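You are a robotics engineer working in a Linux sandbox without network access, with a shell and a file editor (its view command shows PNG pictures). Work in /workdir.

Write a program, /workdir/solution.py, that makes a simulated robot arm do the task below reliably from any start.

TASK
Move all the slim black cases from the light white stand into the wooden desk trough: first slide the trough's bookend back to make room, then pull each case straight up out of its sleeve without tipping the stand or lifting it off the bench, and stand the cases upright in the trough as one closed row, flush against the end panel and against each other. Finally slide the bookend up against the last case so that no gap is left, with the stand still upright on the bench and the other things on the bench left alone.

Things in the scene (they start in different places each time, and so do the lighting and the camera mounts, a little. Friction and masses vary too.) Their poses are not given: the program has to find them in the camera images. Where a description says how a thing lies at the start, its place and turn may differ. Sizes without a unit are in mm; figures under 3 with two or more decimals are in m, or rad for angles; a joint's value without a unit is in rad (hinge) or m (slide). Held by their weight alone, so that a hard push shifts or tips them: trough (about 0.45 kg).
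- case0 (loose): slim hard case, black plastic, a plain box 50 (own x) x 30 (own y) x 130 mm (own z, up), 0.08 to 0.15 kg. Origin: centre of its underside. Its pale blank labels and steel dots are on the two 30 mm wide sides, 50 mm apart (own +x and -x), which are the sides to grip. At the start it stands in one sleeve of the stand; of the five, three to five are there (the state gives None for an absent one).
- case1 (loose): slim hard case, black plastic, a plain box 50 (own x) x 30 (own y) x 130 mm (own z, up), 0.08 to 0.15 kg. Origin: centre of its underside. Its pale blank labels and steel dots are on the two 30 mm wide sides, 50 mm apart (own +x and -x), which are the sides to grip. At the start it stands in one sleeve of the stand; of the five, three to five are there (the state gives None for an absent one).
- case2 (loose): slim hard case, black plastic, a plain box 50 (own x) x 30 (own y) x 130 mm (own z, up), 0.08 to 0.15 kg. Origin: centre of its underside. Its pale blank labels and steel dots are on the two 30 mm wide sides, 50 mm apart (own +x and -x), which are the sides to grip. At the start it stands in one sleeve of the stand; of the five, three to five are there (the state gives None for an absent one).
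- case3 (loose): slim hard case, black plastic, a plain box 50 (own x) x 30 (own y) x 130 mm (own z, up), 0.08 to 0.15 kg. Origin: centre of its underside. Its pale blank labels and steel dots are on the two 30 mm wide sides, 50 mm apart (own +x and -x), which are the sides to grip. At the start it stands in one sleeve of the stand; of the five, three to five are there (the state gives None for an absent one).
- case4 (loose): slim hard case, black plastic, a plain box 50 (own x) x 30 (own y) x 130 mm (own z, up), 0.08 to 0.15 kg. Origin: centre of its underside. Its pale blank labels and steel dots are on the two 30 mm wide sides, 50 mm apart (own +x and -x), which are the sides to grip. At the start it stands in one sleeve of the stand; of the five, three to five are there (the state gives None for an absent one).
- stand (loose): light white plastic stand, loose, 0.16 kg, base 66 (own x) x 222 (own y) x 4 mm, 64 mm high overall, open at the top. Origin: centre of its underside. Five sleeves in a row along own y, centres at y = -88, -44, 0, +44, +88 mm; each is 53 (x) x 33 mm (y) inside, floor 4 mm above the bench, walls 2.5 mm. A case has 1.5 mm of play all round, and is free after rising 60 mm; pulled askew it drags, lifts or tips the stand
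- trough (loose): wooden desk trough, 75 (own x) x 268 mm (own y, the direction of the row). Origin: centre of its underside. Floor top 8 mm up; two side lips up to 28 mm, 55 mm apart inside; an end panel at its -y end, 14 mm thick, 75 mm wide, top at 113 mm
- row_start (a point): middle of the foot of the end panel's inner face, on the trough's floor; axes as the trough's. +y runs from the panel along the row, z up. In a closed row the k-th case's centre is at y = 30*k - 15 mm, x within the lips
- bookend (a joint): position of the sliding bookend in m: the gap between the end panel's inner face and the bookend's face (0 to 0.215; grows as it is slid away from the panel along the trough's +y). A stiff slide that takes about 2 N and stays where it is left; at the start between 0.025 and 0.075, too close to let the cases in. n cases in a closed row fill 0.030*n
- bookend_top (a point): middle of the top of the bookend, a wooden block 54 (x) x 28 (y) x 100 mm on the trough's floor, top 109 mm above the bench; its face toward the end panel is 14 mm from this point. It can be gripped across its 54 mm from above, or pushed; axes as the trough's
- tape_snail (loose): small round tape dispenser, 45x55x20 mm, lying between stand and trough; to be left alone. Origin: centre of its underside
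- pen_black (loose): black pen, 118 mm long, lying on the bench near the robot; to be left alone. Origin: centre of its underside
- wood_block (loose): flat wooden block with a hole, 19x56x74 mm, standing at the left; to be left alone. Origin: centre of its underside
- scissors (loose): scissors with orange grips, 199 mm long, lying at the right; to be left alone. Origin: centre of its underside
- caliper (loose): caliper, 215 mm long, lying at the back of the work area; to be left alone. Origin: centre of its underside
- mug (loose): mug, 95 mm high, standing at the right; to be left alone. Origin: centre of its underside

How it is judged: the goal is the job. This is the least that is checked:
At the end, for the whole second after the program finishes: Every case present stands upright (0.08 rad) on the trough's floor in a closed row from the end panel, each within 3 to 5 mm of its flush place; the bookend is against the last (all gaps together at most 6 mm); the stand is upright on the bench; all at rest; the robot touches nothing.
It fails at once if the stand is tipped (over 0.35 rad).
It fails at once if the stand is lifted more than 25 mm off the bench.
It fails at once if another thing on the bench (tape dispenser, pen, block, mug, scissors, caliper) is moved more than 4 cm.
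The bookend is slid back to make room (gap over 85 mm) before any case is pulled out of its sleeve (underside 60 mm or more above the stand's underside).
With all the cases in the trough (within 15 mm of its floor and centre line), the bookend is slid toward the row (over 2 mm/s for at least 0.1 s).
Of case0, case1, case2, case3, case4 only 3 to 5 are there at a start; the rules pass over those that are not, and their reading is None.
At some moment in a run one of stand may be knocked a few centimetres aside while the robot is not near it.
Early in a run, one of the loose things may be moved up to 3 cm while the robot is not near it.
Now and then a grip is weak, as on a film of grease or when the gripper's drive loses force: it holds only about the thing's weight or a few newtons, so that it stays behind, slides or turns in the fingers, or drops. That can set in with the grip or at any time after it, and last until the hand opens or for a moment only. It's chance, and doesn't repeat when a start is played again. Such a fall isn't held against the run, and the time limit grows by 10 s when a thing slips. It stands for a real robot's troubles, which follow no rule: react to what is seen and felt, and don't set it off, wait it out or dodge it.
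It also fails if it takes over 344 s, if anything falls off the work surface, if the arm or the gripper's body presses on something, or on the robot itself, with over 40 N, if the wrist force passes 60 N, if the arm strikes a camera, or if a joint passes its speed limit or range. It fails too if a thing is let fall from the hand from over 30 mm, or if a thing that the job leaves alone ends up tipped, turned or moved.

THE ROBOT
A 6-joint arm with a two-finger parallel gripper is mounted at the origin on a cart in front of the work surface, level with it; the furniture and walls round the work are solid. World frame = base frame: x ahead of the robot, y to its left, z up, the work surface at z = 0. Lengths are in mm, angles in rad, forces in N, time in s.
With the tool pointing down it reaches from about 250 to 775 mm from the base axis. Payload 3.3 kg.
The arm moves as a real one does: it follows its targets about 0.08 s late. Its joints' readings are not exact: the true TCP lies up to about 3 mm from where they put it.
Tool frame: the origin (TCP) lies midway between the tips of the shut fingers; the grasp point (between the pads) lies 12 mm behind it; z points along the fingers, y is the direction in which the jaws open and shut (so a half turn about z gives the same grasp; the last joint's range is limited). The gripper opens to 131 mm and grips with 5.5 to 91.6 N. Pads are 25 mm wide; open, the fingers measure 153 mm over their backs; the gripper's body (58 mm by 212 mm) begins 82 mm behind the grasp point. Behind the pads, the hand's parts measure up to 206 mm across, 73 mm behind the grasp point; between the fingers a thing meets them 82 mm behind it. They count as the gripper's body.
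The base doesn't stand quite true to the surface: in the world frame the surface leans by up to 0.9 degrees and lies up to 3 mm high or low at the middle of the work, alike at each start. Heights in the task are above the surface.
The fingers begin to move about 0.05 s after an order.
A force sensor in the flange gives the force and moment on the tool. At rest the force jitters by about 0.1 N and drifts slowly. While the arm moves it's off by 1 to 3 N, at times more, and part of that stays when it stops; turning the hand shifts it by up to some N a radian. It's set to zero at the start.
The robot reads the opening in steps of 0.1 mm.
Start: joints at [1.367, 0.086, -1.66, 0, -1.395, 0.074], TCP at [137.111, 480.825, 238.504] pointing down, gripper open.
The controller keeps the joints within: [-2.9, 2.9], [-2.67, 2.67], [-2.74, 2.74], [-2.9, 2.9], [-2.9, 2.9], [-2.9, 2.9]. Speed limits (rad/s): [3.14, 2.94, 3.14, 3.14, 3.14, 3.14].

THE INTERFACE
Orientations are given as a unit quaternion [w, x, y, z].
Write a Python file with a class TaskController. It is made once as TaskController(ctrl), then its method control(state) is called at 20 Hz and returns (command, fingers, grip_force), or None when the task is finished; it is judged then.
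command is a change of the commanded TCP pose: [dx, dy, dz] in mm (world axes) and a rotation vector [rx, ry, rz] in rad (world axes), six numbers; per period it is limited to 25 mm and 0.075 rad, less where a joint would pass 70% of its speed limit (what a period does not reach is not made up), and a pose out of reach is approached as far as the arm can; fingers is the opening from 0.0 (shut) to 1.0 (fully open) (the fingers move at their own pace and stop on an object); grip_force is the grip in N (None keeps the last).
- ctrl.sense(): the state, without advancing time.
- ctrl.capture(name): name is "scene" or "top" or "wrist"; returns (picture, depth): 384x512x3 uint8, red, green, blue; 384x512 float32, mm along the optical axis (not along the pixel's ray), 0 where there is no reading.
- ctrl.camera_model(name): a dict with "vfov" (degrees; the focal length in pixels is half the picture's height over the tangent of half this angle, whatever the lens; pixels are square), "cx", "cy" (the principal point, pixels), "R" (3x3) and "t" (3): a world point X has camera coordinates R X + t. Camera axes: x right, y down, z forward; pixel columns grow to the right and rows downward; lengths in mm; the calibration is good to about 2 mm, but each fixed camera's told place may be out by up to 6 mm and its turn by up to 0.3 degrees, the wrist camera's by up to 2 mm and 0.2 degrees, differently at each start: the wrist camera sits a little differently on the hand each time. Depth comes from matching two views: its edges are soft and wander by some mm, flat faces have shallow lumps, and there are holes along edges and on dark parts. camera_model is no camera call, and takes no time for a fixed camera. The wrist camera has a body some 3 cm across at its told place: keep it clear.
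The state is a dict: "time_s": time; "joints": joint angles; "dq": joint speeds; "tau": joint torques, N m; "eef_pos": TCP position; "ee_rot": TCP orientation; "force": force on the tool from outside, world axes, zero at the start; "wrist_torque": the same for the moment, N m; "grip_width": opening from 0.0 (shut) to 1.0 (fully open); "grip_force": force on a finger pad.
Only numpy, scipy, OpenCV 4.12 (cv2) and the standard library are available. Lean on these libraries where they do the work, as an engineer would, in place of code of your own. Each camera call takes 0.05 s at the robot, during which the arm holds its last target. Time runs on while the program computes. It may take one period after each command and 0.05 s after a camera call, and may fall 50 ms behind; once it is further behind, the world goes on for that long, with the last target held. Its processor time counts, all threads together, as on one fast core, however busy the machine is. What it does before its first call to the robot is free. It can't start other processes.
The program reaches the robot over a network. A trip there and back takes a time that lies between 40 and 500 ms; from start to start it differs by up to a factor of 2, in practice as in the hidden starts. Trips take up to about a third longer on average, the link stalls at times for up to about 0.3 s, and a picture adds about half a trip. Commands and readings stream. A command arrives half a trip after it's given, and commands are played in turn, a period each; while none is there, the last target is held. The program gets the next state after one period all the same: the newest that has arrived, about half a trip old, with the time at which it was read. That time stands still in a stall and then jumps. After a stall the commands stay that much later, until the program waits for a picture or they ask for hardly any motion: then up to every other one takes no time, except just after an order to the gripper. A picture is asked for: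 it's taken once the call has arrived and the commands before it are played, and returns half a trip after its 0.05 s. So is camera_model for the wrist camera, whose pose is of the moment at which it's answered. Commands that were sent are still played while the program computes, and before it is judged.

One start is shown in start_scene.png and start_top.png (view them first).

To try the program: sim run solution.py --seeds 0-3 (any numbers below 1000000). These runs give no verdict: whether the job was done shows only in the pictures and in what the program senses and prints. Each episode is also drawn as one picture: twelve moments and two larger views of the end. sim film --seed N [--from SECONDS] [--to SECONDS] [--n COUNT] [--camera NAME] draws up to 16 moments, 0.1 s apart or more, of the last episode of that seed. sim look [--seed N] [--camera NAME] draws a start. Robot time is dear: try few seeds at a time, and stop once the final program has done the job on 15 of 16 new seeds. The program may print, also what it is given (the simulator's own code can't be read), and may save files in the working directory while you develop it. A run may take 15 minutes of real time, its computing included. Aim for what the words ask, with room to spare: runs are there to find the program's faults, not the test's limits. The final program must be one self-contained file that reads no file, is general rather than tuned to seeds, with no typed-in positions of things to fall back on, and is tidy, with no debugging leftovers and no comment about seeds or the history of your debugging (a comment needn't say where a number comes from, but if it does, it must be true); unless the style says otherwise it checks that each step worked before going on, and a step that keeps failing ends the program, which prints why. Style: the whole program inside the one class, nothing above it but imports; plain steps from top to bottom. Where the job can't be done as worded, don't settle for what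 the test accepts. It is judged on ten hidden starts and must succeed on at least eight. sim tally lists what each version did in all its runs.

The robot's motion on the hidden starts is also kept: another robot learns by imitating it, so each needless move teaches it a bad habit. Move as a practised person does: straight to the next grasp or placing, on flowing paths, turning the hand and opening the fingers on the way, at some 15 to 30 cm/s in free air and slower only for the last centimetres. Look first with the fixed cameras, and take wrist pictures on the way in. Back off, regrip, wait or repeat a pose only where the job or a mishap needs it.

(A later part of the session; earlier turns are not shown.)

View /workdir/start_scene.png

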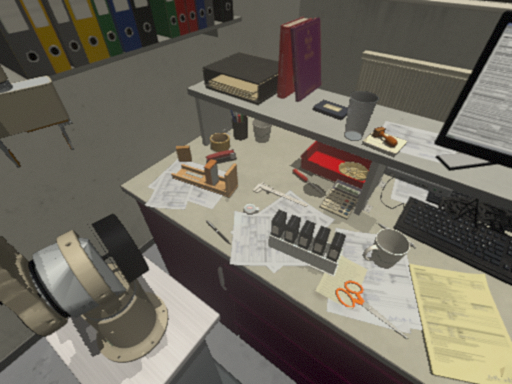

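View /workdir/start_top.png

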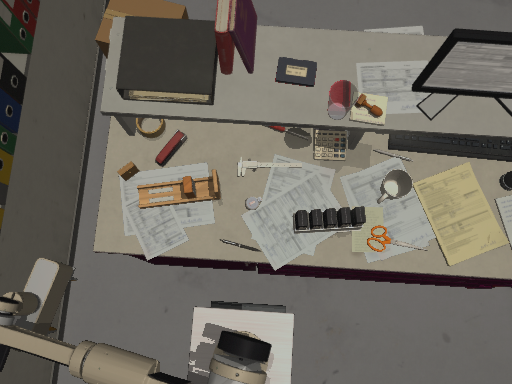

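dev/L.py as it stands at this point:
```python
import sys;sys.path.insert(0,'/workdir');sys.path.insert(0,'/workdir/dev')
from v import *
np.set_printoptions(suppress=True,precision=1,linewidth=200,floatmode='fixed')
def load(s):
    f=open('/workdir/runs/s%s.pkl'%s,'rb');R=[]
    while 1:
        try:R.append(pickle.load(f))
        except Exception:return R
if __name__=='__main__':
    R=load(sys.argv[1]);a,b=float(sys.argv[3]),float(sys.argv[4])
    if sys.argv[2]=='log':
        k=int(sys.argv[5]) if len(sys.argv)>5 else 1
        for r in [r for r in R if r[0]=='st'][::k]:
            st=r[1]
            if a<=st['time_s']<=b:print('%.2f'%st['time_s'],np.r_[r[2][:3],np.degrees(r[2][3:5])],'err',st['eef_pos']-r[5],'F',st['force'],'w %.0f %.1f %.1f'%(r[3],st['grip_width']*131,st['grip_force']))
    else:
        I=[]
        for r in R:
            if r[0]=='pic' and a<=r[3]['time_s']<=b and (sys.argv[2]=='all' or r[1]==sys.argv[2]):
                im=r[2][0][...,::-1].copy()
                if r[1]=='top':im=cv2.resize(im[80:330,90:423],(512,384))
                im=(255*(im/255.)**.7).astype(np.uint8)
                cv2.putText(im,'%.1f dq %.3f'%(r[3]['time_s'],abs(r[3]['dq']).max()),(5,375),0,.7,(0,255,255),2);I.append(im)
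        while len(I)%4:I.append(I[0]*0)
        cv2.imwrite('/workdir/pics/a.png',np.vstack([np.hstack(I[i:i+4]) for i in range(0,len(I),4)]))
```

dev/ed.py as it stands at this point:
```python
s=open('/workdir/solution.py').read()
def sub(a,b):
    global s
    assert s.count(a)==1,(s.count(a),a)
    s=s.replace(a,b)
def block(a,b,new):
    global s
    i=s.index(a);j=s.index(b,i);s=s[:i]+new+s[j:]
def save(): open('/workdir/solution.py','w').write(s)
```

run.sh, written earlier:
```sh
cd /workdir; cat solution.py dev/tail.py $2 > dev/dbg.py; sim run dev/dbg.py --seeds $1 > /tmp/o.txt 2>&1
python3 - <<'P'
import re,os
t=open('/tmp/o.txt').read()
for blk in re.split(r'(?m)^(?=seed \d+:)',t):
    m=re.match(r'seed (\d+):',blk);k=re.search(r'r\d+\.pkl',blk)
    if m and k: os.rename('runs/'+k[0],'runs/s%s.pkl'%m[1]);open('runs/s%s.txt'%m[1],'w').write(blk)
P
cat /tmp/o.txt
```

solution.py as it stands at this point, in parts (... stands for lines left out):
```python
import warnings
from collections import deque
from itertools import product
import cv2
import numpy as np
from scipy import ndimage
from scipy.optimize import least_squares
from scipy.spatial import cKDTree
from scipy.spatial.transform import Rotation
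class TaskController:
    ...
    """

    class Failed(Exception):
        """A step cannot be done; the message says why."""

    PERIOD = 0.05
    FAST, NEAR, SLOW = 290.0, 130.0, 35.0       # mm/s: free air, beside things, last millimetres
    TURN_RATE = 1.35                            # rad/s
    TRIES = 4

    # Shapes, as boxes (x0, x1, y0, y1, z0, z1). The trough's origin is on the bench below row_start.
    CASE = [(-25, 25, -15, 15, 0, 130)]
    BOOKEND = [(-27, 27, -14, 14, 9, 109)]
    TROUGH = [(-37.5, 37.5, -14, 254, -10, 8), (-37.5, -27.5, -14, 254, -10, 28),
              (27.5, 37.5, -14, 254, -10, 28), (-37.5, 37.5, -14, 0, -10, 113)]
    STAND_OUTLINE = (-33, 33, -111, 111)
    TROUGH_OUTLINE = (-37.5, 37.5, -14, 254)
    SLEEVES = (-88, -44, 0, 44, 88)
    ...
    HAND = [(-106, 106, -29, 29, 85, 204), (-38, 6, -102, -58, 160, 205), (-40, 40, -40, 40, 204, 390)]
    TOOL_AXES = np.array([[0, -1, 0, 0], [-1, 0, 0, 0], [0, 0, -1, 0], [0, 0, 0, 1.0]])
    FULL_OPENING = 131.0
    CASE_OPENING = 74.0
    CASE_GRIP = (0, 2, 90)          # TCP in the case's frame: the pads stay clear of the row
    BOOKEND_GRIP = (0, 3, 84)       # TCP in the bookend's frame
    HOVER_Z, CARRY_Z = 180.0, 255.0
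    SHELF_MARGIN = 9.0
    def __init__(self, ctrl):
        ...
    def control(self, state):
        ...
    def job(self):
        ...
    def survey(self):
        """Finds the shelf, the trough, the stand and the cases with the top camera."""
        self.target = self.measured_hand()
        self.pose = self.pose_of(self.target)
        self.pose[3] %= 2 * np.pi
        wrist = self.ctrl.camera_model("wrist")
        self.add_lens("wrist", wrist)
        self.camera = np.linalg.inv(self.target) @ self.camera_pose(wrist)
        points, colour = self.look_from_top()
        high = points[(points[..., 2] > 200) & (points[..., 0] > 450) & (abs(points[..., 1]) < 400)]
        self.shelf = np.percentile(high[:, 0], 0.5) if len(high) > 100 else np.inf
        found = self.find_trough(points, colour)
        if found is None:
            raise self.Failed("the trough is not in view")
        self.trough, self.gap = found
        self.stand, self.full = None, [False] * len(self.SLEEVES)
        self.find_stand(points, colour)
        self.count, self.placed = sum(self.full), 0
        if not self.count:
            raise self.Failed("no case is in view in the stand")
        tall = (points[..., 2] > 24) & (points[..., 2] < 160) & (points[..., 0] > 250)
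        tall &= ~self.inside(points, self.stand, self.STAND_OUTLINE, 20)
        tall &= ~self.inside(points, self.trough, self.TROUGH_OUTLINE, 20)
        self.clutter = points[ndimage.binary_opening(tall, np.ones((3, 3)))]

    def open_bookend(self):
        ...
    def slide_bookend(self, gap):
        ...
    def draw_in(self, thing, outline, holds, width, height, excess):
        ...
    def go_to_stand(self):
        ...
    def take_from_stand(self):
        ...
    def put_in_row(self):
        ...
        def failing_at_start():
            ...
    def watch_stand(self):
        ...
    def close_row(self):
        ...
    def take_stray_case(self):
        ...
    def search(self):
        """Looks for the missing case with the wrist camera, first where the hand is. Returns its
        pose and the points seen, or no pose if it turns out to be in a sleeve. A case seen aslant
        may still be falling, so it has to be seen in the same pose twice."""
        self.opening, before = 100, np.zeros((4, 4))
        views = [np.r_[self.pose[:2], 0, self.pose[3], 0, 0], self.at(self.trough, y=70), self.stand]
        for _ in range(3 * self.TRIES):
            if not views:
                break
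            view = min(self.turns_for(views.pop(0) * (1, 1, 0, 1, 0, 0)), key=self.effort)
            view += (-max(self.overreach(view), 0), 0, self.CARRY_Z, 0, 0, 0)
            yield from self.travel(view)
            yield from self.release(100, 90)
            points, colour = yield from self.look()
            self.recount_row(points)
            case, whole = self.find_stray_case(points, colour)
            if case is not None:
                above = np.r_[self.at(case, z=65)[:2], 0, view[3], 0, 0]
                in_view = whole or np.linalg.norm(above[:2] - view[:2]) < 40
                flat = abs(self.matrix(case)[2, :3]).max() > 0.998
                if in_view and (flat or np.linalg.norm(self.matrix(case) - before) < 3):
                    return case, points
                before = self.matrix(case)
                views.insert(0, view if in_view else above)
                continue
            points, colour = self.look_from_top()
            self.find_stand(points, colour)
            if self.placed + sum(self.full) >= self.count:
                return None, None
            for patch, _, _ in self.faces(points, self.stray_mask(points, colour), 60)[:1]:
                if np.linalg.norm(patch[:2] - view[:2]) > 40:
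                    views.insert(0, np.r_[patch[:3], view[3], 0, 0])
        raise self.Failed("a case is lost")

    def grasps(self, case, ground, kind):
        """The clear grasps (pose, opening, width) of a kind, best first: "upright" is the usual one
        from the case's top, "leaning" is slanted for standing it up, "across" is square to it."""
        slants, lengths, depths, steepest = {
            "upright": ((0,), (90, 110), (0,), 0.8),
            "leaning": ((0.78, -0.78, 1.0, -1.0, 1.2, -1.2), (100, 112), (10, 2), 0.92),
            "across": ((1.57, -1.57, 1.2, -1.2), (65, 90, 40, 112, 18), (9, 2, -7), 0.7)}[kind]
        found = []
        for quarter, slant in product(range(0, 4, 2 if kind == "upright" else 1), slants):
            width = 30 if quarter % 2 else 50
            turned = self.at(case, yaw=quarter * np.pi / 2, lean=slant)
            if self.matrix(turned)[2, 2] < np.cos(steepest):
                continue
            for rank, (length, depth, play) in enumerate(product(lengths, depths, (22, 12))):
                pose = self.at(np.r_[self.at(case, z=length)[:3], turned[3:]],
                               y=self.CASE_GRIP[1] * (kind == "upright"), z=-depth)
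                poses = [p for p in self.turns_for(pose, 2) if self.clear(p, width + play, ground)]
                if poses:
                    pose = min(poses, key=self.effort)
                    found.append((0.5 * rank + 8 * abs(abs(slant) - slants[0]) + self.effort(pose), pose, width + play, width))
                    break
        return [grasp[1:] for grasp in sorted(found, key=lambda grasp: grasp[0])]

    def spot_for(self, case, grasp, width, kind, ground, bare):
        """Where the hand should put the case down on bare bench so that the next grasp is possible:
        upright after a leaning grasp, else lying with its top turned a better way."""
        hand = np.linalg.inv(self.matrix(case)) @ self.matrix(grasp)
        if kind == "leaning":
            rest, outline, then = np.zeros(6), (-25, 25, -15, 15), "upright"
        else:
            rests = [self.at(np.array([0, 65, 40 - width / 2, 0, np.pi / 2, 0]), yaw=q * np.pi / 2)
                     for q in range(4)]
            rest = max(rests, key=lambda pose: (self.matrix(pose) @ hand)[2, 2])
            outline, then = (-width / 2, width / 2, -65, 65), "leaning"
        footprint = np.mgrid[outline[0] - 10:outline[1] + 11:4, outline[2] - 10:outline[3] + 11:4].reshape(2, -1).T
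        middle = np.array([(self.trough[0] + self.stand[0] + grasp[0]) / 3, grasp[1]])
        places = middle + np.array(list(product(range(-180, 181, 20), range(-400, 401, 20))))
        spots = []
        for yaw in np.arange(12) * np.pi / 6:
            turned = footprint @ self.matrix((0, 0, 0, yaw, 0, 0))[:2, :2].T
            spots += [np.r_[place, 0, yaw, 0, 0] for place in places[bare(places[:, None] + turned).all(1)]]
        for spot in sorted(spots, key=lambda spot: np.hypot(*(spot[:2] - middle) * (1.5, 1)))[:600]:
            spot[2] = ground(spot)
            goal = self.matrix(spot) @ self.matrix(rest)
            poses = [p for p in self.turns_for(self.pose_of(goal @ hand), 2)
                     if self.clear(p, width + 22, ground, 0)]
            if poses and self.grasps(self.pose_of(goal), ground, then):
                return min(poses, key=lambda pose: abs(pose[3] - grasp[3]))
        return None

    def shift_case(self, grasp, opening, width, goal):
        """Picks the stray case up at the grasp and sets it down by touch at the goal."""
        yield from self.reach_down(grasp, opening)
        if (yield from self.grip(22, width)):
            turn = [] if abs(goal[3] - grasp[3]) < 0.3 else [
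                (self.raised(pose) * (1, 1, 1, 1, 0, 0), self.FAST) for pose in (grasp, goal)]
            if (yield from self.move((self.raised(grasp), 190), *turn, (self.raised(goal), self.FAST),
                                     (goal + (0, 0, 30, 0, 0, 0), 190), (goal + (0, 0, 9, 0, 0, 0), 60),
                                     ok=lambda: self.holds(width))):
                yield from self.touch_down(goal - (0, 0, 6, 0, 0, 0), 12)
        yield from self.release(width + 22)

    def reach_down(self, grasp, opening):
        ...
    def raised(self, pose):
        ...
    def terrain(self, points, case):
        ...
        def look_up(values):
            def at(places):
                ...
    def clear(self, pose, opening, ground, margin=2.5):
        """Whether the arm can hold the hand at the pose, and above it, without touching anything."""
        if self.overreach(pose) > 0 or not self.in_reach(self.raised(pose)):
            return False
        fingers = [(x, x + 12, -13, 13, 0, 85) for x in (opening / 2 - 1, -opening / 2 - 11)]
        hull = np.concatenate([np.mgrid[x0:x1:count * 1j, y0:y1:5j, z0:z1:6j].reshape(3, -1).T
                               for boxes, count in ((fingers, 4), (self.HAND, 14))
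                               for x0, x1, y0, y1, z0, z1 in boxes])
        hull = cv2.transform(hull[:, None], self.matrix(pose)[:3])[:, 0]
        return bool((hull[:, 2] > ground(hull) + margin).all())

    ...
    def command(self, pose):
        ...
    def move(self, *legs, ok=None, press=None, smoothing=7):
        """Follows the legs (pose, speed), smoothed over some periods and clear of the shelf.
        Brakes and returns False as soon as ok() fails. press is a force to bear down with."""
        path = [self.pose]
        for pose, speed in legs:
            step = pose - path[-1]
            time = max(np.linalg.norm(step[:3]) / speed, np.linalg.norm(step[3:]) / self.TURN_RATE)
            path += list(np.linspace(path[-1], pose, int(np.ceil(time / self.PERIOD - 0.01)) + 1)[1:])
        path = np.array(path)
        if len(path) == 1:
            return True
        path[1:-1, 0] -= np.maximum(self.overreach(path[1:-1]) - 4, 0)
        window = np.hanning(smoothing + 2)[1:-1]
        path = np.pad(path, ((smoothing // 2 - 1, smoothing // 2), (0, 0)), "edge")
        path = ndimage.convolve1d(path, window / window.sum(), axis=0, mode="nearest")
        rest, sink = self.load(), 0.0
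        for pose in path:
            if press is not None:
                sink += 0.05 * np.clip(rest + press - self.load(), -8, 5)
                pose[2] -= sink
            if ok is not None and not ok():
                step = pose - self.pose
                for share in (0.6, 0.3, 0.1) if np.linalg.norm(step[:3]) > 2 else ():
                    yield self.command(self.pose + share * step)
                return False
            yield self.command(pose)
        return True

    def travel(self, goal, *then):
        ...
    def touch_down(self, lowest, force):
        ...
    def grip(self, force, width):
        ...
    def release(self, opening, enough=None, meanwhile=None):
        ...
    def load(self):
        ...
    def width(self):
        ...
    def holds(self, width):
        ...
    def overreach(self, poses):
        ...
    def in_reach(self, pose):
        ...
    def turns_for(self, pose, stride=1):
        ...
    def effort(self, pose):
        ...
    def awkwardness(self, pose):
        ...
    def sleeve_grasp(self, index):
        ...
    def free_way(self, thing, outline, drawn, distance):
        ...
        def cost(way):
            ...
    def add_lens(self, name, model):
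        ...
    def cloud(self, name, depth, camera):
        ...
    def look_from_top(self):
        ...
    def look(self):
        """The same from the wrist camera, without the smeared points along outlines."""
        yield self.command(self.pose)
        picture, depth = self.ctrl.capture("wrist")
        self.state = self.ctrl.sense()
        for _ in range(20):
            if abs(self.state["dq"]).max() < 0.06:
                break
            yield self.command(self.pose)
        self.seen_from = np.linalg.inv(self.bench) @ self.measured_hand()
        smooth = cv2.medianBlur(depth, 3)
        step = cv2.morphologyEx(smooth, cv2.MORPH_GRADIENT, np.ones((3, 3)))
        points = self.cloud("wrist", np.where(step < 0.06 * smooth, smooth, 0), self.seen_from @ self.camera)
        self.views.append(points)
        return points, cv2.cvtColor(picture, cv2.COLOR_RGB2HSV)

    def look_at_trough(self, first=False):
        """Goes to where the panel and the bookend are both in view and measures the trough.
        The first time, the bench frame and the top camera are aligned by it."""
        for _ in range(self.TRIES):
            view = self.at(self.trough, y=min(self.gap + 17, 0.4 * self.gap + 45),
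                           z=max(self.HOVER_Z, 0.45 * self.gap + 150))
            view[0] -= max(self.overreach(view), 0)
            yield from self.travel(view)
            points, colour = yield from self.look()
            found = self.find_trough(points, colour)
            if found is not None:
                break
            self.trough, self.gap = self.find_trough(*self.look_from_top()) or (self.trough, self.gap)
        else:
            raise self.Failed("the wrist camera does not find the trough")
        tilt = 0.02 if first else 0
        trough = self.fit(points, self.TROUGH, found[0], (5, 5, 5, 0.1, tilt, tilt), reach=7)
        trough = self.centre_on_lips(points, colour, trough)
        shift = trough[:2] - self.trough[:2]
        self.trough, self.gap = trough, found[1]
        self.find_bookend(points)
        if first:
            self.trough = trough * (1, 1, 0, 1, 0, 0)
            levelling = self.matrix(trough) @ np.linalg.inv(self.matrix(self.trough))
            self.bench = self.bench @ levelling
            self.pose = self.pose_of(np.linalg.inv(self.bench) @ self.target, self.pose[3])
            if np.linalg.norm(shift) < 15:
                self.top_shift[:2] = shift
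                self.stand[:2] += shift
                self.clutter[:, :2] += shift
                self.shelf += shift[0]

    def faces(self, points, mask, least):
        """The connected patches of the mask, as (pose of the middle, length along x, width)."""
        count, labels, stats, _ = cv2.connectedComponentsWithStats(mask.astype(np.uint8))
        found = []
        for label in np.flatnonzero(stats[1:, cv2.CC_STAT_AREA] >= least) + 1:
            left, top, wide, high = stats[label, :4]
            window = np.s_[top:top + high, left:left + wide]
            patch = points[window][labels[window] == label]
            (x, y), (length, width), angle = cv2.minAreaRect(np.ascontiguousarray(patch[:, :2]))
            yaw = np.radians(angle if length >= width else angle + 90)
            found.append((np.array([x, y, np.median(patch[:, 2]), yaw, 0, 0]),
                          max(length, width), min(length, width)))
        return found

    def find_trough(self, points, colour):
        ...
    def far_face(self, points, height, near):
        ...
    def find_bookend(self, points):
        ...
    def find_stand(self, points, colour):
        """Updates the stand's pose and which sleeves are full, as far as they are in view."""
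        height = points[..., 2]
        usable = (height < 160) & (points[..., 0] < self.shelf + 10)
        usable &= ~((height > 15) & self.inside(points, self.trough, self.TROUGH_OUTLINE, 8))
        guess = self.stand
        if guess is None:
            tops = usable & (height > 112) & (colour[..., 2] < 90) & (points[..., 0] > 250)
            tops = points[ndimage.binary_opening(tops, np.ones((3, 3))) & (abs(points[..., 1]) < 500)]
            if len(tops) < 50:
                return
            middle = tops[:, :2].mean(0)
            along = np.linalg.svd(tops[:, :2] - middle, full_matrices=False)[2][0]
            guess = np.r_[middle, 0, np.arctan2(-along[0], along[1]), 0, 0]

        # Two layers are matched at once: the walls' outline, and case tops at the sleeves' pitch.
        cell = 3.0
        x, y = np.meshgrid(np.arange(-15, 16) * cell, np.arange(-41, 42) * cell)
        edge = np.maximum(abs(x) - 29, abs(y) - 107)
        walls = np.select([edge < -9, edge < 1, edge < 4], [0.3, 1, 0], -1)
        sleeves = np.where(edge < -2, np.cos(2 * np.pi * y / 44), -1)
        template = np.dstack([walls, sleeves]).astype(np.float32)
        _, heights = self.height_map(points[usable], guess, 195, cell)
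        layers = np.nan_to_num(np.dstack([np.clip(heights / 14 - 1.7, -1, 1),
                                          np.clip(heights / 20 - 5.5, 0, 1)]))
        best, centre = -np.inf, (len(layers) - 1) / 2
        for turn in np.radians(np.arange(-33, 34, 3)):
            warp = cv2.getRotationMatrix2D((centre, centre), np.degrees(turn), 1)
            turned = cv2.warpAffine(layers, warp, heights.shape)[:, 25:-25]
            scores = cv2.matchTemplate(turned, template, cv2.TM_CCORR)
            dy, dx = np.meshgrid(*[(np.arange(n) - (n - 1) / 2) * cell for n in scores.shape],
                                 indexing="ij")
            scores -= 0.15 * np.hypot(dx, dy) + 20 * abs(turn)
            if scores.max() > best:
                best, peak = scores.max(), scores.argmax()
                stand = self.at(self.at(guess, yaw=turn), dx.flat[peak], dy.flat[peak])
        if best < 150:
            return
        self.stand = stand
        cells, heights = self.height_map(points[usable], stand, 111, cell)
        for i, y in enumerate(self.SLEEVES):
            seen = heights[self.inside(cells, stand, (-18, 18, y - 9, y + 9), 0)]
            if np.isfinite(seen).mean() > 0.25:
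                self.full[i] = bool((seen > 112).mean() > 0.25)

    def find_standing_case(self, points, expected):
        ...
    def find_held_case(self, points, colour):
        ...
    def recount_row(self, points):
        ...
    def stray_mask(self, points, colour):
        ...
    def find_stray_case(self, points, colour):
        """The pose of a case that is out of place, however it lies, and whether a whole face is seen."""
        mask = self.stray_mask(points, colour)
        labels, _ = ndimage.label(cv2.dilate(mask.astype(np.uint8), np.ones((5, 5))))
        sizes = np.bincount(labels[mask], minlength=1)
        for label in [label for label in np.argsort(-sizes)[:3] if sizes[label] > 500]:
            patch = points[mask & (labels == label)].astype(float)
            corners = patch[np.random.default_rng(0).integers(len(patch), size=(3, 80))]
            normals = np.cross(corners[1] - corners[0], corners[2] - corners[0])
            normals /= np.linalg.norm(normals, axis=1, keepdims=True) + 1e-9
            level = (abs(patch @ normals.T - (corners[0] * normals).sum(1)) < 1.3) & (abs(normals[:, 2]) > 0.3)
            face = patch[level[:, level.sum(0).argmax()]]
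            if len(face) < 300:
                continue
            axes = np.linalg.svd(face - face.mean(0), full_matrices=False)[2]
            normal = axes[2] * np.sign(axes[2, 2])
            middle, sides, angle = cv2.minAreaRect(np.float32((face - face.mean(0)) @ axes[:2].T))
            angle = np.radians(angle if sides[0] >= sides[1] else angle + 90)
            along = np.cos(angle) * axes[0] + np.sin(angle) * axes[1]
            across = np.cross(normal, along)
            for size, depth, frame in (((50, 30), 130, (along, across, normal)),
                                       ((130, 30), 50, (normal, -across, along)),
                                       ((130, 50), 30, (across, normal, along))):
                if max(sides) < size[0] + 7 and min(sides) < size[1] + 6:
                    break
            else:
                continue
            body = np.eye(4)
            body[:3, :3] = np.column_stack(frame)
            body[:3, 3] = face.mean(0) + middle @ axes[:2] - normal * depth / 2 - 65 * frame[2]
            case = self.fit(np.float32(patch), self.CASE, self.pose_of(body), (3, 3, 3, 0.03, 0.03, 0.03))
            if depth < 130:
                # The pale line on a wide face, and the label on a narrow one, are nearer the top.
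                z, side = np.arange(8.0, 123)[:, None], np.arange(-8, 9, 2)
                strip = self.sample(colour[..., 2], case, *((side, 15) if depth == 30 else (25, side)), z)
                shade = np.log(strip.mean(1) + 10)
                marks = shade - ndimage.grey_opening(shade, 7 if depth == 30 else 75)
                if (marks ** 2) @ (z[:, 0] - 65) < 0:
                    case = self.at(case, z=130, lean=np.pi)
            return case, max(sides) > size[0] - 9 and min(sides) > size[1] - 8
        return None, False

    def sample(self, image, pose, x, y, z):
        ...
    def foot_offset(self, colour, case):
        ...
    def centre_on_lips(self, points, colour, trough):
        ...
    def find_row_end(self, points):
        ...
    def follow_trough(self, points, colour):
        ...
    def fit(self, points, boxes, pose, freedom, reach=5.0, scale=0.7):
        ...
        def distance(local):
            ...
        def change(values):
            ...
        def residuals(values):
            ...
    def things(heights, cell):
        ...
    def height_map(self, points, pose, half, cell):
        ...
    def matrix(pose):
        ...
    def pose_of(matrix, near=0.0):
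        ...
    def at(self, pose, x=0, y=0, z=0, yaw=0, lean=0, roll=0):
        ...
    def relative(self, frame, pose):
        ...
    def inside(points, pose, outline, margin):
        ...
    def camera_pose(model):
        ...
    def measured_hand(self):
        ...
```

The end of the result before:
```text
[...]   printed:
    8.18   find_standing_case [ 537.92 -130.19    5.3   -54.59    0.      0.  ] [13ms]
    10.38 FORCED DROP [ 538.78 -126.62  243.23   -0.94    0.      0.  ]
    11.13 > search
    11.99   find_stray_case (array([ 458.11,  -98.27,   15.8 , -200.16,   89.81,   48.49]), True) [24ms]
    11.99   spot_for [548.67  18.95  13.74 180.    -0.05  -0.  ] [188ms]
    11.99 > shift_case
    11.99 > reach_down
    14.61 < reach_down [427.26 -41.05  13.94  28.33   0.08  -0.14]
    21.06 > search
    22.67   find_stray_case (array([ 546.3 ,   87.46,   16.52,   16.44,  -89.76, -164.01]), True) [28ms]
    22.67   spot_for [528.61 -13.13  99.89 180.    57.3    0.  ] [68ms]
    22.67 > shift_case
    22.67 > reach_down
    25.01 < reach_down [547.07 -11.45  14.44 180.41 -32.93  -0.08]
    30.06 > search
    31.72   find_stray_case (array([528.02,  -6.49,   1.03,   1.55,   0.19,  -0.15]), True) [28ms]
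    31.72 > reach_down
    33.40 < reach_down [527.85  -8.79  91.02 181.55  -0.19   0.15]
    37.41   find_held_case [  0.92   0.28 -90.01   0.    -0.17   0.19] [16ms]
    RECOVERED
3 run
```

```bash
cd /workdir; python3 - <<'E'
import subprocess,cv2,numpy as np
rows=[]
for s,k,a,b in ((15,'all',12,17),(17,'wrist',13,19),(17,'all',18,23),(18,'all',16,21)):
    subprocess.run(['python3','dev/L.py',str(s),k,str(a),str(b)]);rows.append(cv2.imread('pics/a.png')[:384])
cv2.imwrite('pics/b.png',np.vstack(rows))
E
python3 dev/L.py 14 log 38.6 58 6; ls pics/film*_17.png
```

View /workdir/pics/b.png

```text
38.83 [418.9 176.8  13.7  -0.1 -45.2] err [-0.6 -0.6 -0.1] F [ 0.3 -0.1 -0.1] w 0 55.6 0.0
39.12 [418.9 176.8  41.6  -0.1 -45.2] err [ -0.4  -0.7 -27.9] F [ 0.1 -0.3 -0.5] w 0 50.0 21.9
39.42 [418.9 176.8  97.2  -0.1 -45.2] err [  1.6  -0.4 -48.8] F [ 0.6  0.4 -2.0] w 0 50.0 21.9
39.72 [418.9 176.8 152.9  -0.1 -45.2] err [  0.8  -0.9 -49.0] F [ 1.4  0.5 -0.8] w 0 50.0 21.9
40.02 [418.9 176.8 208.6  -0.1 -45.2] err [  0.5  -0.8 -47.8] F [ 0.5  0.7 -1.7] w 0 50.0 21.9
40.33 [418.9 176.8 253.2  -0.1 -40.7] err [ -0.5  -0.6 -37.4] F [-0.6  1.4 -1.9] w 0 50.0 21.9
40.62 [418.9 176.8 255.0  -0.1 -18.8] err [0.4 2.6 1.1] F [ 1.1  2.0 -0.9] w 0 50.0 21.9
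40.92 [419.3 176.8 255.0   4.5  -0.7] err [-0.6  1.6  4.6] F [ 0.7  0.6 -0.7] w 0 50.0 21.9
41.23 [421.4 176.8 255.0  26.9   0.0] err [-2.5 -0.5  6.0] F [ 0.5  0.7 -1.8] w 0 50.0 21.9
41.52 [423.5 176.8 255.0  50.1   0.0] err [-3.7 -0.6  4.7] F [ 0.3  1.6 -1.2] w 0 50.0 21.9
41.83 [425.6 176.8 255.0  73.2   0.0] err [-4.3 -0.4  4.1] F [ 0.5  0.6 -1.8] w 0 50.0 21.9
42.12 [427.7 176.8 255.0  96.4   0.0] err [-4.3 -0.3  4.1] F [-0.6 -0.2 -1.5] w 0 50.0 21.9
42.42 [429.8 176.8 255.0 119.5   0.0] err [-4.3 -0.3  4.1] F [-0.1  1.0 -1.4] w 0 50.0 21.9
42.73 [431.9 176.8 255.0 142.7   0.0] err [-4.3 -0.3  4.1] F [-1.2 -0.5 -1.5] w 0 50.0 21.9
43.02 [434.0 176.8 255.0 165.8   0.0] err [-4.3 -0.3  4.1] F [-1.3 -0.4 -0.6] w 0 50.0 21.9
43.32 [436.2 176.8 255.0 189.0   0.0] err [-4.3 -0.3  4.2] F [-0.7  0.2 -1.9] w 0 50.0 21.9
43.62 [438.3 176.8 255.0 212.1   0.0] err [-4.1 -0.2  4.2] F [ 0.8 -0.0 -1.2] w 0 50.0 21.9
43.92 [440.4 176.8 255.0 235.3   0.0] err [-4.0 -0.1  4.2] F [-0.0  0.1 -2.0] w 0 50.0 21.9
44.23 [442.5 176.8 255.0 258.4   0.0] err [-3.9 -0.0  4.2] F [-0.3 -0.3 -0.8] w 0 50.0 21.9
44.52 [443.5 176.8 255.0 270.0  11.2] err [-2.8  0.3  4.2] F [-1.1 -0.0 -0.2] w 0 50.0 21.9
44.83 [443.5 176.8 255.0 270.0  33.5] err [ 1.8 -0.9  2.4] F [ 0.0 -0.7 -0.9] w 0 50.0 21.9
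45.12 [443.5 176.8 228.6 270.0  44.7] err [ 0.9 -2.3 30.9] F [0.1 0.8 1.5] w 0 50.0 21.9
45.42 [443.5 176.8 175.7 270.0  44.7] err [ 0.1  0.3 53.4] F [ 0.3 -0.3  0.3] w 0 50.0 21.9
45.73 [443.5 176.8 134.7 270.0  44.7] err [ 1.7  1.7 42.0] F [1.5 0.8 0.2] w 0 50.0 21.9
46.02 [443.5 176.8 120.1 270.0  44.7] err [ 2.2  1.1 18.4] F [ 0.7  0.3 -1.0] w 0 50.0 21.9
46.33 [443.5 176.8 116.8 270.0  44.7] err [1.8 1.3 7.4] F [ 0.8  0.1 -1.1] w 0 50.0 11.9
46.62 [443.5 176.8 111.5 270.0  44.7] err [0.6 0.6 6.3] F [ 1.2  0.3 -0.2] w 0 50.0 12.0
46.92 [443.5 176.8 107.1 270.0  44.7] err [0.7 0.1 5.1] F [-1.4 -1.1 11.3] w 72 50.0 12.0
47.23 [443.5 176.8 107.5 270.0  44.7] err [0.6 0.5 0.6] F [0.7 0.6 0.6] w 100 65.4 0.0
47.52 [443.5 176.8 145.9 270.0  44.7] err [ -0.6  -1.0 -39.5] F [ 2.0  0.3 -0.0] w 100 88.2 0.0
47.83 [443.5 176.8 195.0 270.0  33.5] err [ -1.6  -3.4 -48.0] F [ 0.5 -0.1  0.4] w 100 100.0 0.0
48.12 [443.5 176.8 235.0 270.0  11.2] err [ -1.2  -1.6 -40.0] F [ 0.1 -0.1  0.5] w 100 100.0 0.0
48.42 [443.5 176.8 255.0 270.0   0.0] err [  0.7  -0.9 -19.5] F [ 0.1  0.2 -0.8] w 100 100.0 0.0
49.07 [442.4 177.5 229.5 270.3  -0.1] err [ 1.8 -2.0 21.5] F [ 0.5  0.2 -0.1] w 72 99.2 0.0
49.37 [440.3 178.7 162.6 270.9  -0.4] err [ 2.7 -2.2 58.0] F [0.9 0.1 1.3] w 72 72.1 0.0
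49.67 [440.3 178.7 127.1 270.9  -0.4] err [-0.9 -1.3 26.4] F [ 0.9 -0.1  0.5] w 72 72.0 0.0
49.96 [440.3 178.7 109.1 270.9  -0.4] err [ 0.3 -1.2 13.1] F [0.7 0.5 0.3] w 72 72.0 0.0
50.27 [440.3 178.7  92.8 270.9  -0.4] err [ 0.7 -0.8 10.4] F [ 1.5  0.8 -0.4] w 72 72.0 0.0
50.57 [440.3 178.7  91.1 270.9  -0.4] err [ 0.4 -1.1 -3.4] F [ 0.7  0.5 -0.5] w 0 72.0 0.0
50.87 [440.3 178.7  92.3 270.9  -0.4] err [ 0.6 -1.0 -5.3] F [0.4 0.1 0.3] w 0 49.8 16.0
51.17 [440.5 178.9 121.1 270.9  -0.4] err [  0.3  -1.5 -33.8] F [ 1.3  0.9 -1.8] w 0 49.8 16.0
51.47 [440.7 179.1 161.0 270.9  -0.4] err [  1.3  -1.7 -39.0] F [ 0.7  0.1 -1.1] w 0 49.8 16.0
51.77 [440.8 179.2 233.8 270.8  -0.4] err [  0.9  -2.4 -69.2] F [-0.4  0.5 -2.4] w 0 49.8 16.0
52.07 [444.3 182.1 260.8 255.4  -0.4] err [ -1.7  -4.4 -21.5] F [-0.1 -0.5 -0.3] w 0 49.8 16.0
52.37 [449.6 186.5 261.9 232.3  -0.4] err [-3.8 -4.0 -0.6] F [ 0.3  0.9 -0.3] w 0 49.8 16.0
52.67 [454.9 190.9 263.0 209.1  -0.3] err [-4.1 -4.1 -1.3] F [ 1.1  1.1 -0.2] w 0 49.8 16.0
52.97 [460.3 195.2 264.1 185.9  -0.3] err [-3.8 -4.5 -1.1] F [ 0.2 -0.1 -0.8] w 0 49.8 16.0
53.27 [465.6 199.6 265.3 162.7  -0.3] err [-3.5 -5.0 -0.9] F [-1.1 -0.0 -0.3] w 0 49.8 16.0
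53.57 [470.9 204.0 266.4 139.5  -0.2] err [-4.2 -3.3 -0.9] F [-0.5  0.4 -1.6] w 0 49.8 16.0
53.87 [476.2 208.4 267.5 116.3  -0.2] err [-4.5 -2.7 -0.9] F [ 0.5 -0.1 -1.1] w 0 49.8 16.0
54.17 [481.6 212.8 268.6  93.2  -0.1] err [-4.5 -2.7 -0.8] F [-0.3  1.0 -1.2] w 0 49.8 16.0
54.47 [486.9 217.2 269.8  70.0  -0.1] err [-4.7 -2.8 -0.8] F [-1.0  0.2 -1.4] w 0 49.8 16.0
54.77 [492.2 221.6 270.9  46.8  -0.1] err [-6.1 -3.5 -0.8] F [-1.4  0.5 -2.0] w 0 49.8 16.0
55.07 [497.5 225.9 271.7  23.7  -0.0] err [-6.6 -3.8 -0.4] F [ 0.3  0.3 -0.8] w 0 49.8 16.0
55.37 [499.3 227.4 254.7  15.9   0.0] err [-2.4 -1.8 16.8] F [-1.2  0.2 -1.4] w 0 49.8 16.0
55.93 [500.1 225.7 242.6  15.8   0.8] err [-0.2  1.9  9.3] F [ 0.2  0.6 -1.1] w 0 49.8 16.0
56.23 [501.3 222.2 189.5  15.7   1.6] err [ 0.2  3.0 44.5] F [-0.2  1.1  0.8] w 0 49.8 16.0
56.53 [502.0 219.8 136.6  15.7   1.6] err [-0.4  0.8 41.7] F [ 0.8 -0.0 -0.8] w 0 49.8 16.0
56.83 [502.4 218.5 109.0  15.7   1.6] err [-0.5 -0.4 17.6] F [ 0.1  0.4 -1.7] w 0 49.8 16.0
57.13 [503.2 215.7  97.3  15.7   1.6] err [0.3 1.8 5.7] F [ 1.0  0.6 -0.4] w 0 49.8 16.0
57.43 [503.6 214.2 100.1  15.7   1.6] err [ 0.4  1.8 -4.9] F [-7.8  6.7 33.5] w 0 50.0 16.0
57.73 [502.8 216.4 148.4  15.7   1.3] err [  1.1  -1.7 -52.4] F [ 0.6  2.3 -1.5] w 0 50.0 16.0
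pics/film_54_17.png
```

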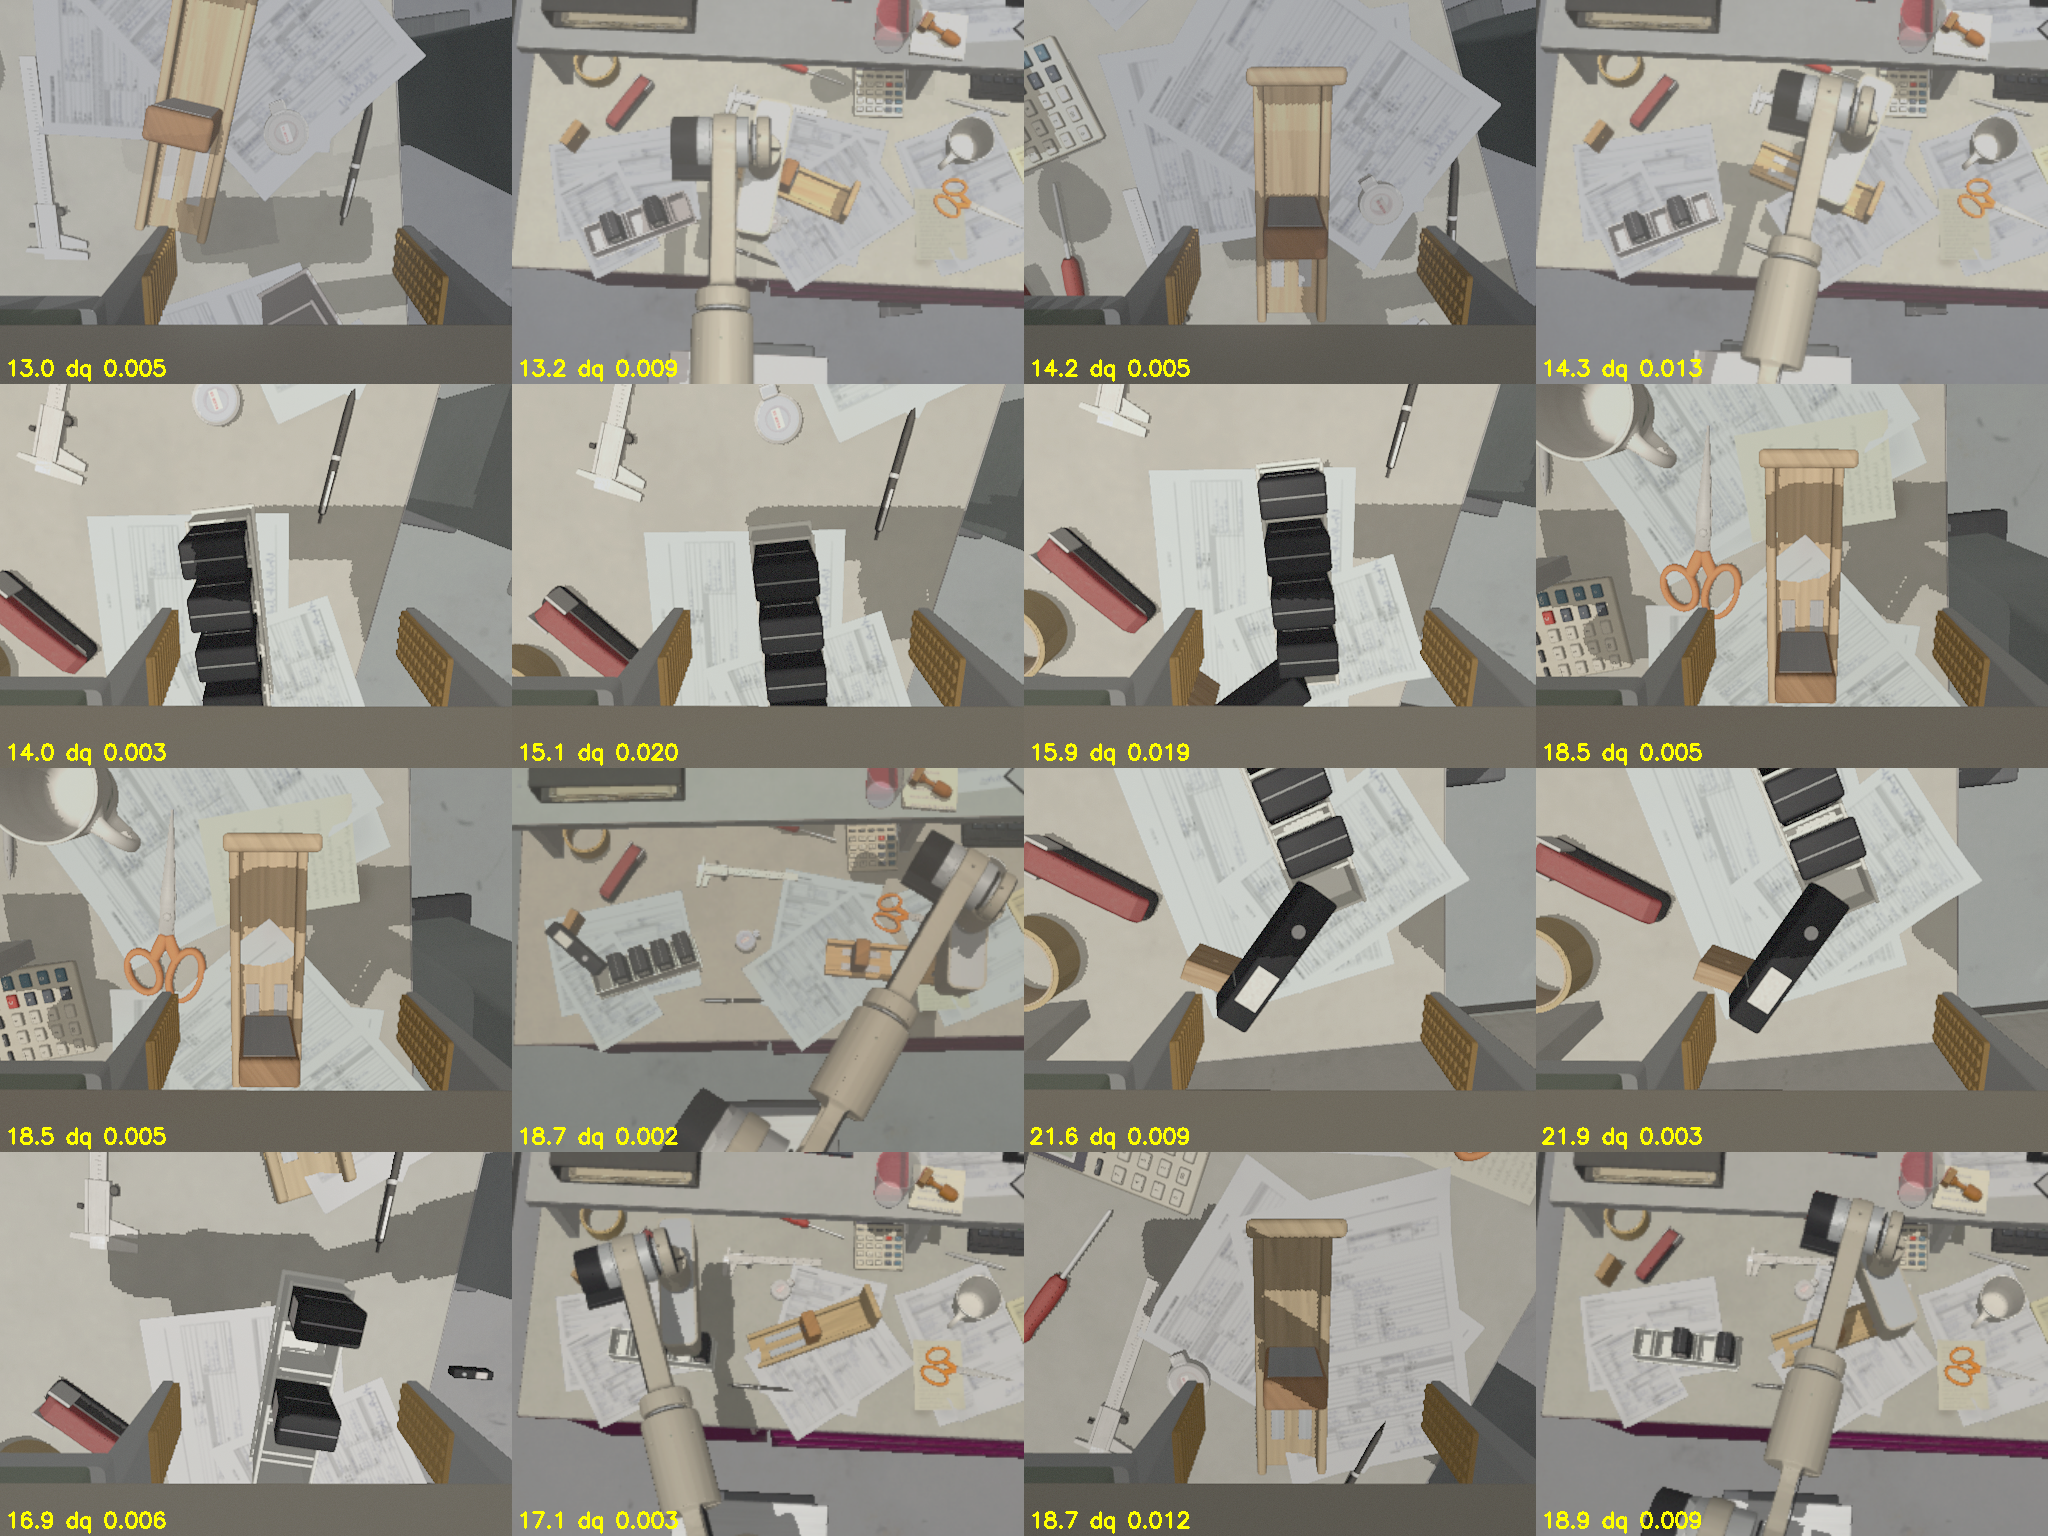

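```bash
cd /workdir/dev; python3 - <<'E'
from ed import *
sub('''        found = self.find_trough(points, colour)
        if found is None:
            raise self.Failed("the trough is not''','''        self.furniture = points[::2, ::2][(points[::2, ::2, 2] > 200) & (points[::2, ::2, 0] > 330)]
        found = self.find_trough(points, colour)
        if found is None:
            raise self.Failed("the trough is not''')
sub('''        fingers = [(x''','''        wrist = self.at(pose, z=350)
        beside = self.furniture[self.furniture[:, 2] > wrist[2] - 70]
        if wrist[2] < pose[2] + 340 and (np.linalg.norm(beside[:, :2] - wrist[:2], axis=1) < 130).sum() > 3:
            return False
        fingers = [(x''')
block("        for spot in sorted(spots","    def shift_case",'''        found = []
        for spot in sorted(spots, key=lambda spot: np.hypot(*(spot[:2] - middle)))[:600]:
            spot[2] = ground(spot)
            goal = self.matrix(spot) @ self.matrix(rest)
            for pose in self.turns_for(self.pose_of(goal @ hand), 2):
                if self.clear(pose, width + 22, ground, 0) and self.grasps(self.pose_of(goal), ground, then):
                    found.append((abs(pose[3] - grasp[3]) + np.hypot(*(spot[:2] - middle)) / 150, pose))
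            if len(found) >= 12:
                break
        return min(found, key=lambda plan: plan[0])[1] if found else None

''')
sub("np.linalg.norm(step[3:]) / self.TURN_RATE)","np.linalg.norm(step[3:] / self.TURN_RATES))")
sub("    TURN_RATE = 1.35                            # rad/s\n","    TURN_RATES = (1.35, 0.8, 0.8)               # rad/s: yaw, lean, roll\n")
sub('''        self.seen_from = np.linalg.inv(self.bench) @ self.measured_hand()
''','''        hand = self.measured_hand()
        self.seen_from = np.linalg.inv(self.bench) @ hand
        behind = self.pose_of(np.linalg.inv(self.target) @ hand)
        if np.linalg.norm(behind[:3]) > 3.5 or np.linalg.norm(behind[3:]) > 0.015:
            # The controller cut some command short: go on from where the hand really is.
            self.target, self.pose = hand, self.pose_of(self.seen_from, self.pose[3])
''')
sub('''            self.recount_row(points)
''','''            self.recount_row(points)
            if np.linalg.norm(view[:2] - self.stand[:2]) < 140:
                self.find_stand(points, colour)
''')
sub("bool((seen > 112).mean() > 0.25)","bool((abs(seen - 130) < 18).mean() > 0.25)")
sub('''            if depth < 130:
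''','''            local = cv2.transform(patch[:, None], np.linalg.inv(self.matrix(case))[:3])[:, 0]
            if (abs(local - (0, 0, 65)) < (29, 19, 69)).all(1).mean() < 0.7 or np.prod(sides) < 0.4 * np.prod(size):
                continue
            if depth < 130:
''')
sub('''            case, whole = self.find_stray_case(points, colour)
''','''                if self.placed + sum(self.full) >= self.count:
                    return None, None
            case, whole = self.find_stray_case(points, colour)
''')
save()
E
cd ..; F="grep -v -e find_stand[[:space:]] -e >.look_at -e LOG -e slide_b -e find_bookend -e drawn -e find_standing"; bash dev/run.sh 100-107 | $F | sed 's/trough \[.*//; s/peaks.*: {/{/'
```

```text
seed 100: ran (47.83 s, 0.24 s of it while the program computed)
  {'wrist_N': 16.61, 'joint_speed': 0.32}
  printed:
    3.91 < look_at_
    9.81 > draw_in
    12.93 < draw_in [459.26 105.22   0.    98.56   0.     0.  ]
    18.91   find_held_case [  0.16  -3.02 -89.18   0.    -0.09  -0.06] [12ms]
    18.91   find_row_end 0.0 
    28.62   find_held_case [  0.3   -1.81 -89.35   0.     0.08  -0.06] [12ms]
    28.62   find_row_end 32.48 
    39.22   find_held_case [  0.61  -1.16 -90.31   0.    -0.03  -0.31] [16ms]
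    39.22   find_row_end 60.9 
    42.78   find_row_end 90.99 
    46.47 < look_at_
    Done: 3 cases stand in a closed row.
seed 101: ran (38.67 s, 0.07 s of it while the program computed)
  {'wrist_N': 17.51, 'joint_speed': 0.39}
  printed:
    3.16 < look_at_
    12.56   find_held_case [ -0.33  -3.05 -88.69   0.    -0.28   0.  ] [16ms]
    12.56   find_row_end 0.0 
    21.02   find_held_case [ -0.6   -3.29 -89.11   0.    -0.19   0.31] [16ms]
    21.02   find_row_end 30.14 
    29.98   find_held_case [ -0.22  -3.5  -88.86   0.    -0.17   0.12] [12ms]
    29.98   find_row_end 59.56 
    33.58   find_row_end 88.23 
    37.30 < look_at_
    Done: 3 cases stand in a closed row.
seed 102: ran (52.01 s, 0.07 s of it while the program computed)
  {'wrist_N': 17.56, 'joint_speed': 0.31}
  printed:
    3.52 < look_at_
    14.41   find_held_case [  0.86  -2.72 -89.28   0.    -0.23  -0.44] [12ms]
    14.41   find_row_end 0.0 
    24.49   find_held_case [  0.81  -2.15 -89.45   0.    -0.05  -0.37] [16ms]
    24.49   find_row_end 29.13 
    33.95   find_held_case [ -0.3   -2.53 -89.27   0.    -0.05   0.37] [12ms]
    33.95   find_row_end 58.87 
    43.34   find_held_case [  0.41  -3.07 -89.35   0.    -0.24  -0.37] [15ms]
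    43.34   find_row_end 89.09 
    46.89   find_row_end 118.65 
    50.65 < look_at_
    Done: 4 cases stand in a closed row.
seed 103: ran (48.19 s, 0.12 s of it while the program computed)
  {'wrist_N': 17.32, 'joint_speed': 0.24}
  printed:
    2.92 < look_at_
    11.89   find_held_case [ -0.76  -2.89 -89.15   0.     0.08  -0.19] [16ms]
    11.89   find_row_end 0.0 
    20.29   find_held_case [ -0.52  -3.18 -88.87   0.     0.02   0.12] [16ms]
    20.29   find_row_end 30.14 
    28.87   find_held_case [ -0.52  -3.31 -88.77   0.     0.11   0.25] [16ms]
    28.87   find_row_end 59.38 
    38.09   find_held_case [ -0.19  -3.47 -89.04   0.     0.06   0.  ] [16ms]
    38.09   find_row_end 89.13 
    41.55   find_row_end 119.04 
    Stopped: the wrist camera does not find the trough
seed 104: ran (60.27 s, 0.06 s of it while the program computed)
  {'wrist_N': 19.26, 'joint_speed': 0.31}
  printed:
    3.56 < look_at_
    3.56 > draw_in
    6.26 < draw_in [ 484.3  -266.08    0.    -17.98    0.      0.  ]
    7.44 < look_at_
    17.41   find_held_case [  1.56  -2.09 -89.41   0.    -0.22  -0.75] [16ms]
    17.41   find_row_end 0.0 
    26.71   find_held_case [  0.16  -1.72 -89.47   0.    -0.25  -0.06] [12ms]
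    26.71   find_row_end 32.31 
    35.46   find_held_case [ -0.02  -1.94 -89.47   0.    -0.24   0.06] [17ms]
    35.46   find_row_end 61.95 
    43.90   find_held_case [  0.13  -1.89 -89.38   0.    -0.3   -0.06] [16ms]
    43.90   find_row_end 92.56 
    51.91   find_held_case [  0.59  -2.   -89.37   0.    -0.29  -0.25] [16ms]
    51.91   find_row_end 122.39 
    55.34   find_row_end 151.91 
    58.92 < look_at_
    Done: 5 cases stand in a closed row.
seed 105: ran (48.44 s, 0.06 s of it while the program computed)
  {'wrist_N': 17.81, 'joint_speed': 0.25}
  printed:
    3.72 < look_at_
    10.41 WEAK 6.7 N w 50.0 z 89
    10.56 weak over 16.0 N w 49.8 z 92
    13.72   find_held_case [ -0.78  -2.35 -91.36   0.    -0.17  -0.5 ] [12ms]
    13.72   find_row_end 0.0 
    23.02   find_held_case [ -1.04  -3.22 -89.63   0.    -0.31   0.25] [16ms]
    23.02   find_row_end 29.81 
    31.63   find_held_case [  0.03  -2.39 -89.44   0.    -0.24  -0.37] [12ms]
    31.63   find_row_end 59.1 
    39.84   find_held_case [ -0.35  -2.57 -89.42   0.    -0.36   0.06] [12ms]
    39.84   find_row_end 88.27 
    43.29   find_row_end 118.5 
    47.10 < look_at_
    Done: 4 cases stand in a closed row.
seed 106: ran (49.15 s, 0.17 s of it while the program computed)
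  {'wrist_N': 17.38, 'joint_speed': 0.32}
  printed:
    3.26 < look_at_
    13.33   find_held_case [  0.06  -2.14 -89.27   0.     0.23  -0.25] [16ms]
    13.33   find_row_end 0.0 
    21.94   find_held_case [  0.3   -2.55 -88.84   0.     0.15  -0.19] [12ms]
    21.94   find_row_end 29.84 
    31.17   find_held_case [  0.58  -2.97 -89.14   0.     0.21  -0.19] [16ms]
    31.17   find_row_end 59.43 
    40.68   find_held_case [  0.64  -3.38 -89.33   0.     0.1   -0.44] [12ms]
    40.68   find_row_end 89.68 
    44.14   find_row_end 119.44 
    47.80 < look_at_
    Done: 4 cases stand in a closed row.
seed 107: ran (47.63 s, 0.06 s of it while the program computed)
  {'wrist_N': 15.42, 'joint_speed': 0.28}
  printed:
    3.50 < look_at_
    13.18   find_held_case [ -0.73  -2.39 -89.59   0.    -0.01  -0.19] [12ms]
    13.18   find_row_end 0.0 
    22.01   find_held_case [ -0.38  -2.56 -89.72   0.     0.01  -0.06] [16ms]
    22.01   find_row_end 32.24 
    30.56   find_held_case [ -0.24  -2.28 -89.71   0.    -0.03   0.12] [16ms]
    30.56   find_row_end 58.61 
    38.88   find_held_case [ -0.19  -2.34 -89.74   0.     0.14   0.19] [16ms]
    38.88   find_row_end 86.97 
    42.50   find_row_end 116.82 
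    46.26 < look_at_
    Done: 4 cases stand in a closed row.
8 run
```

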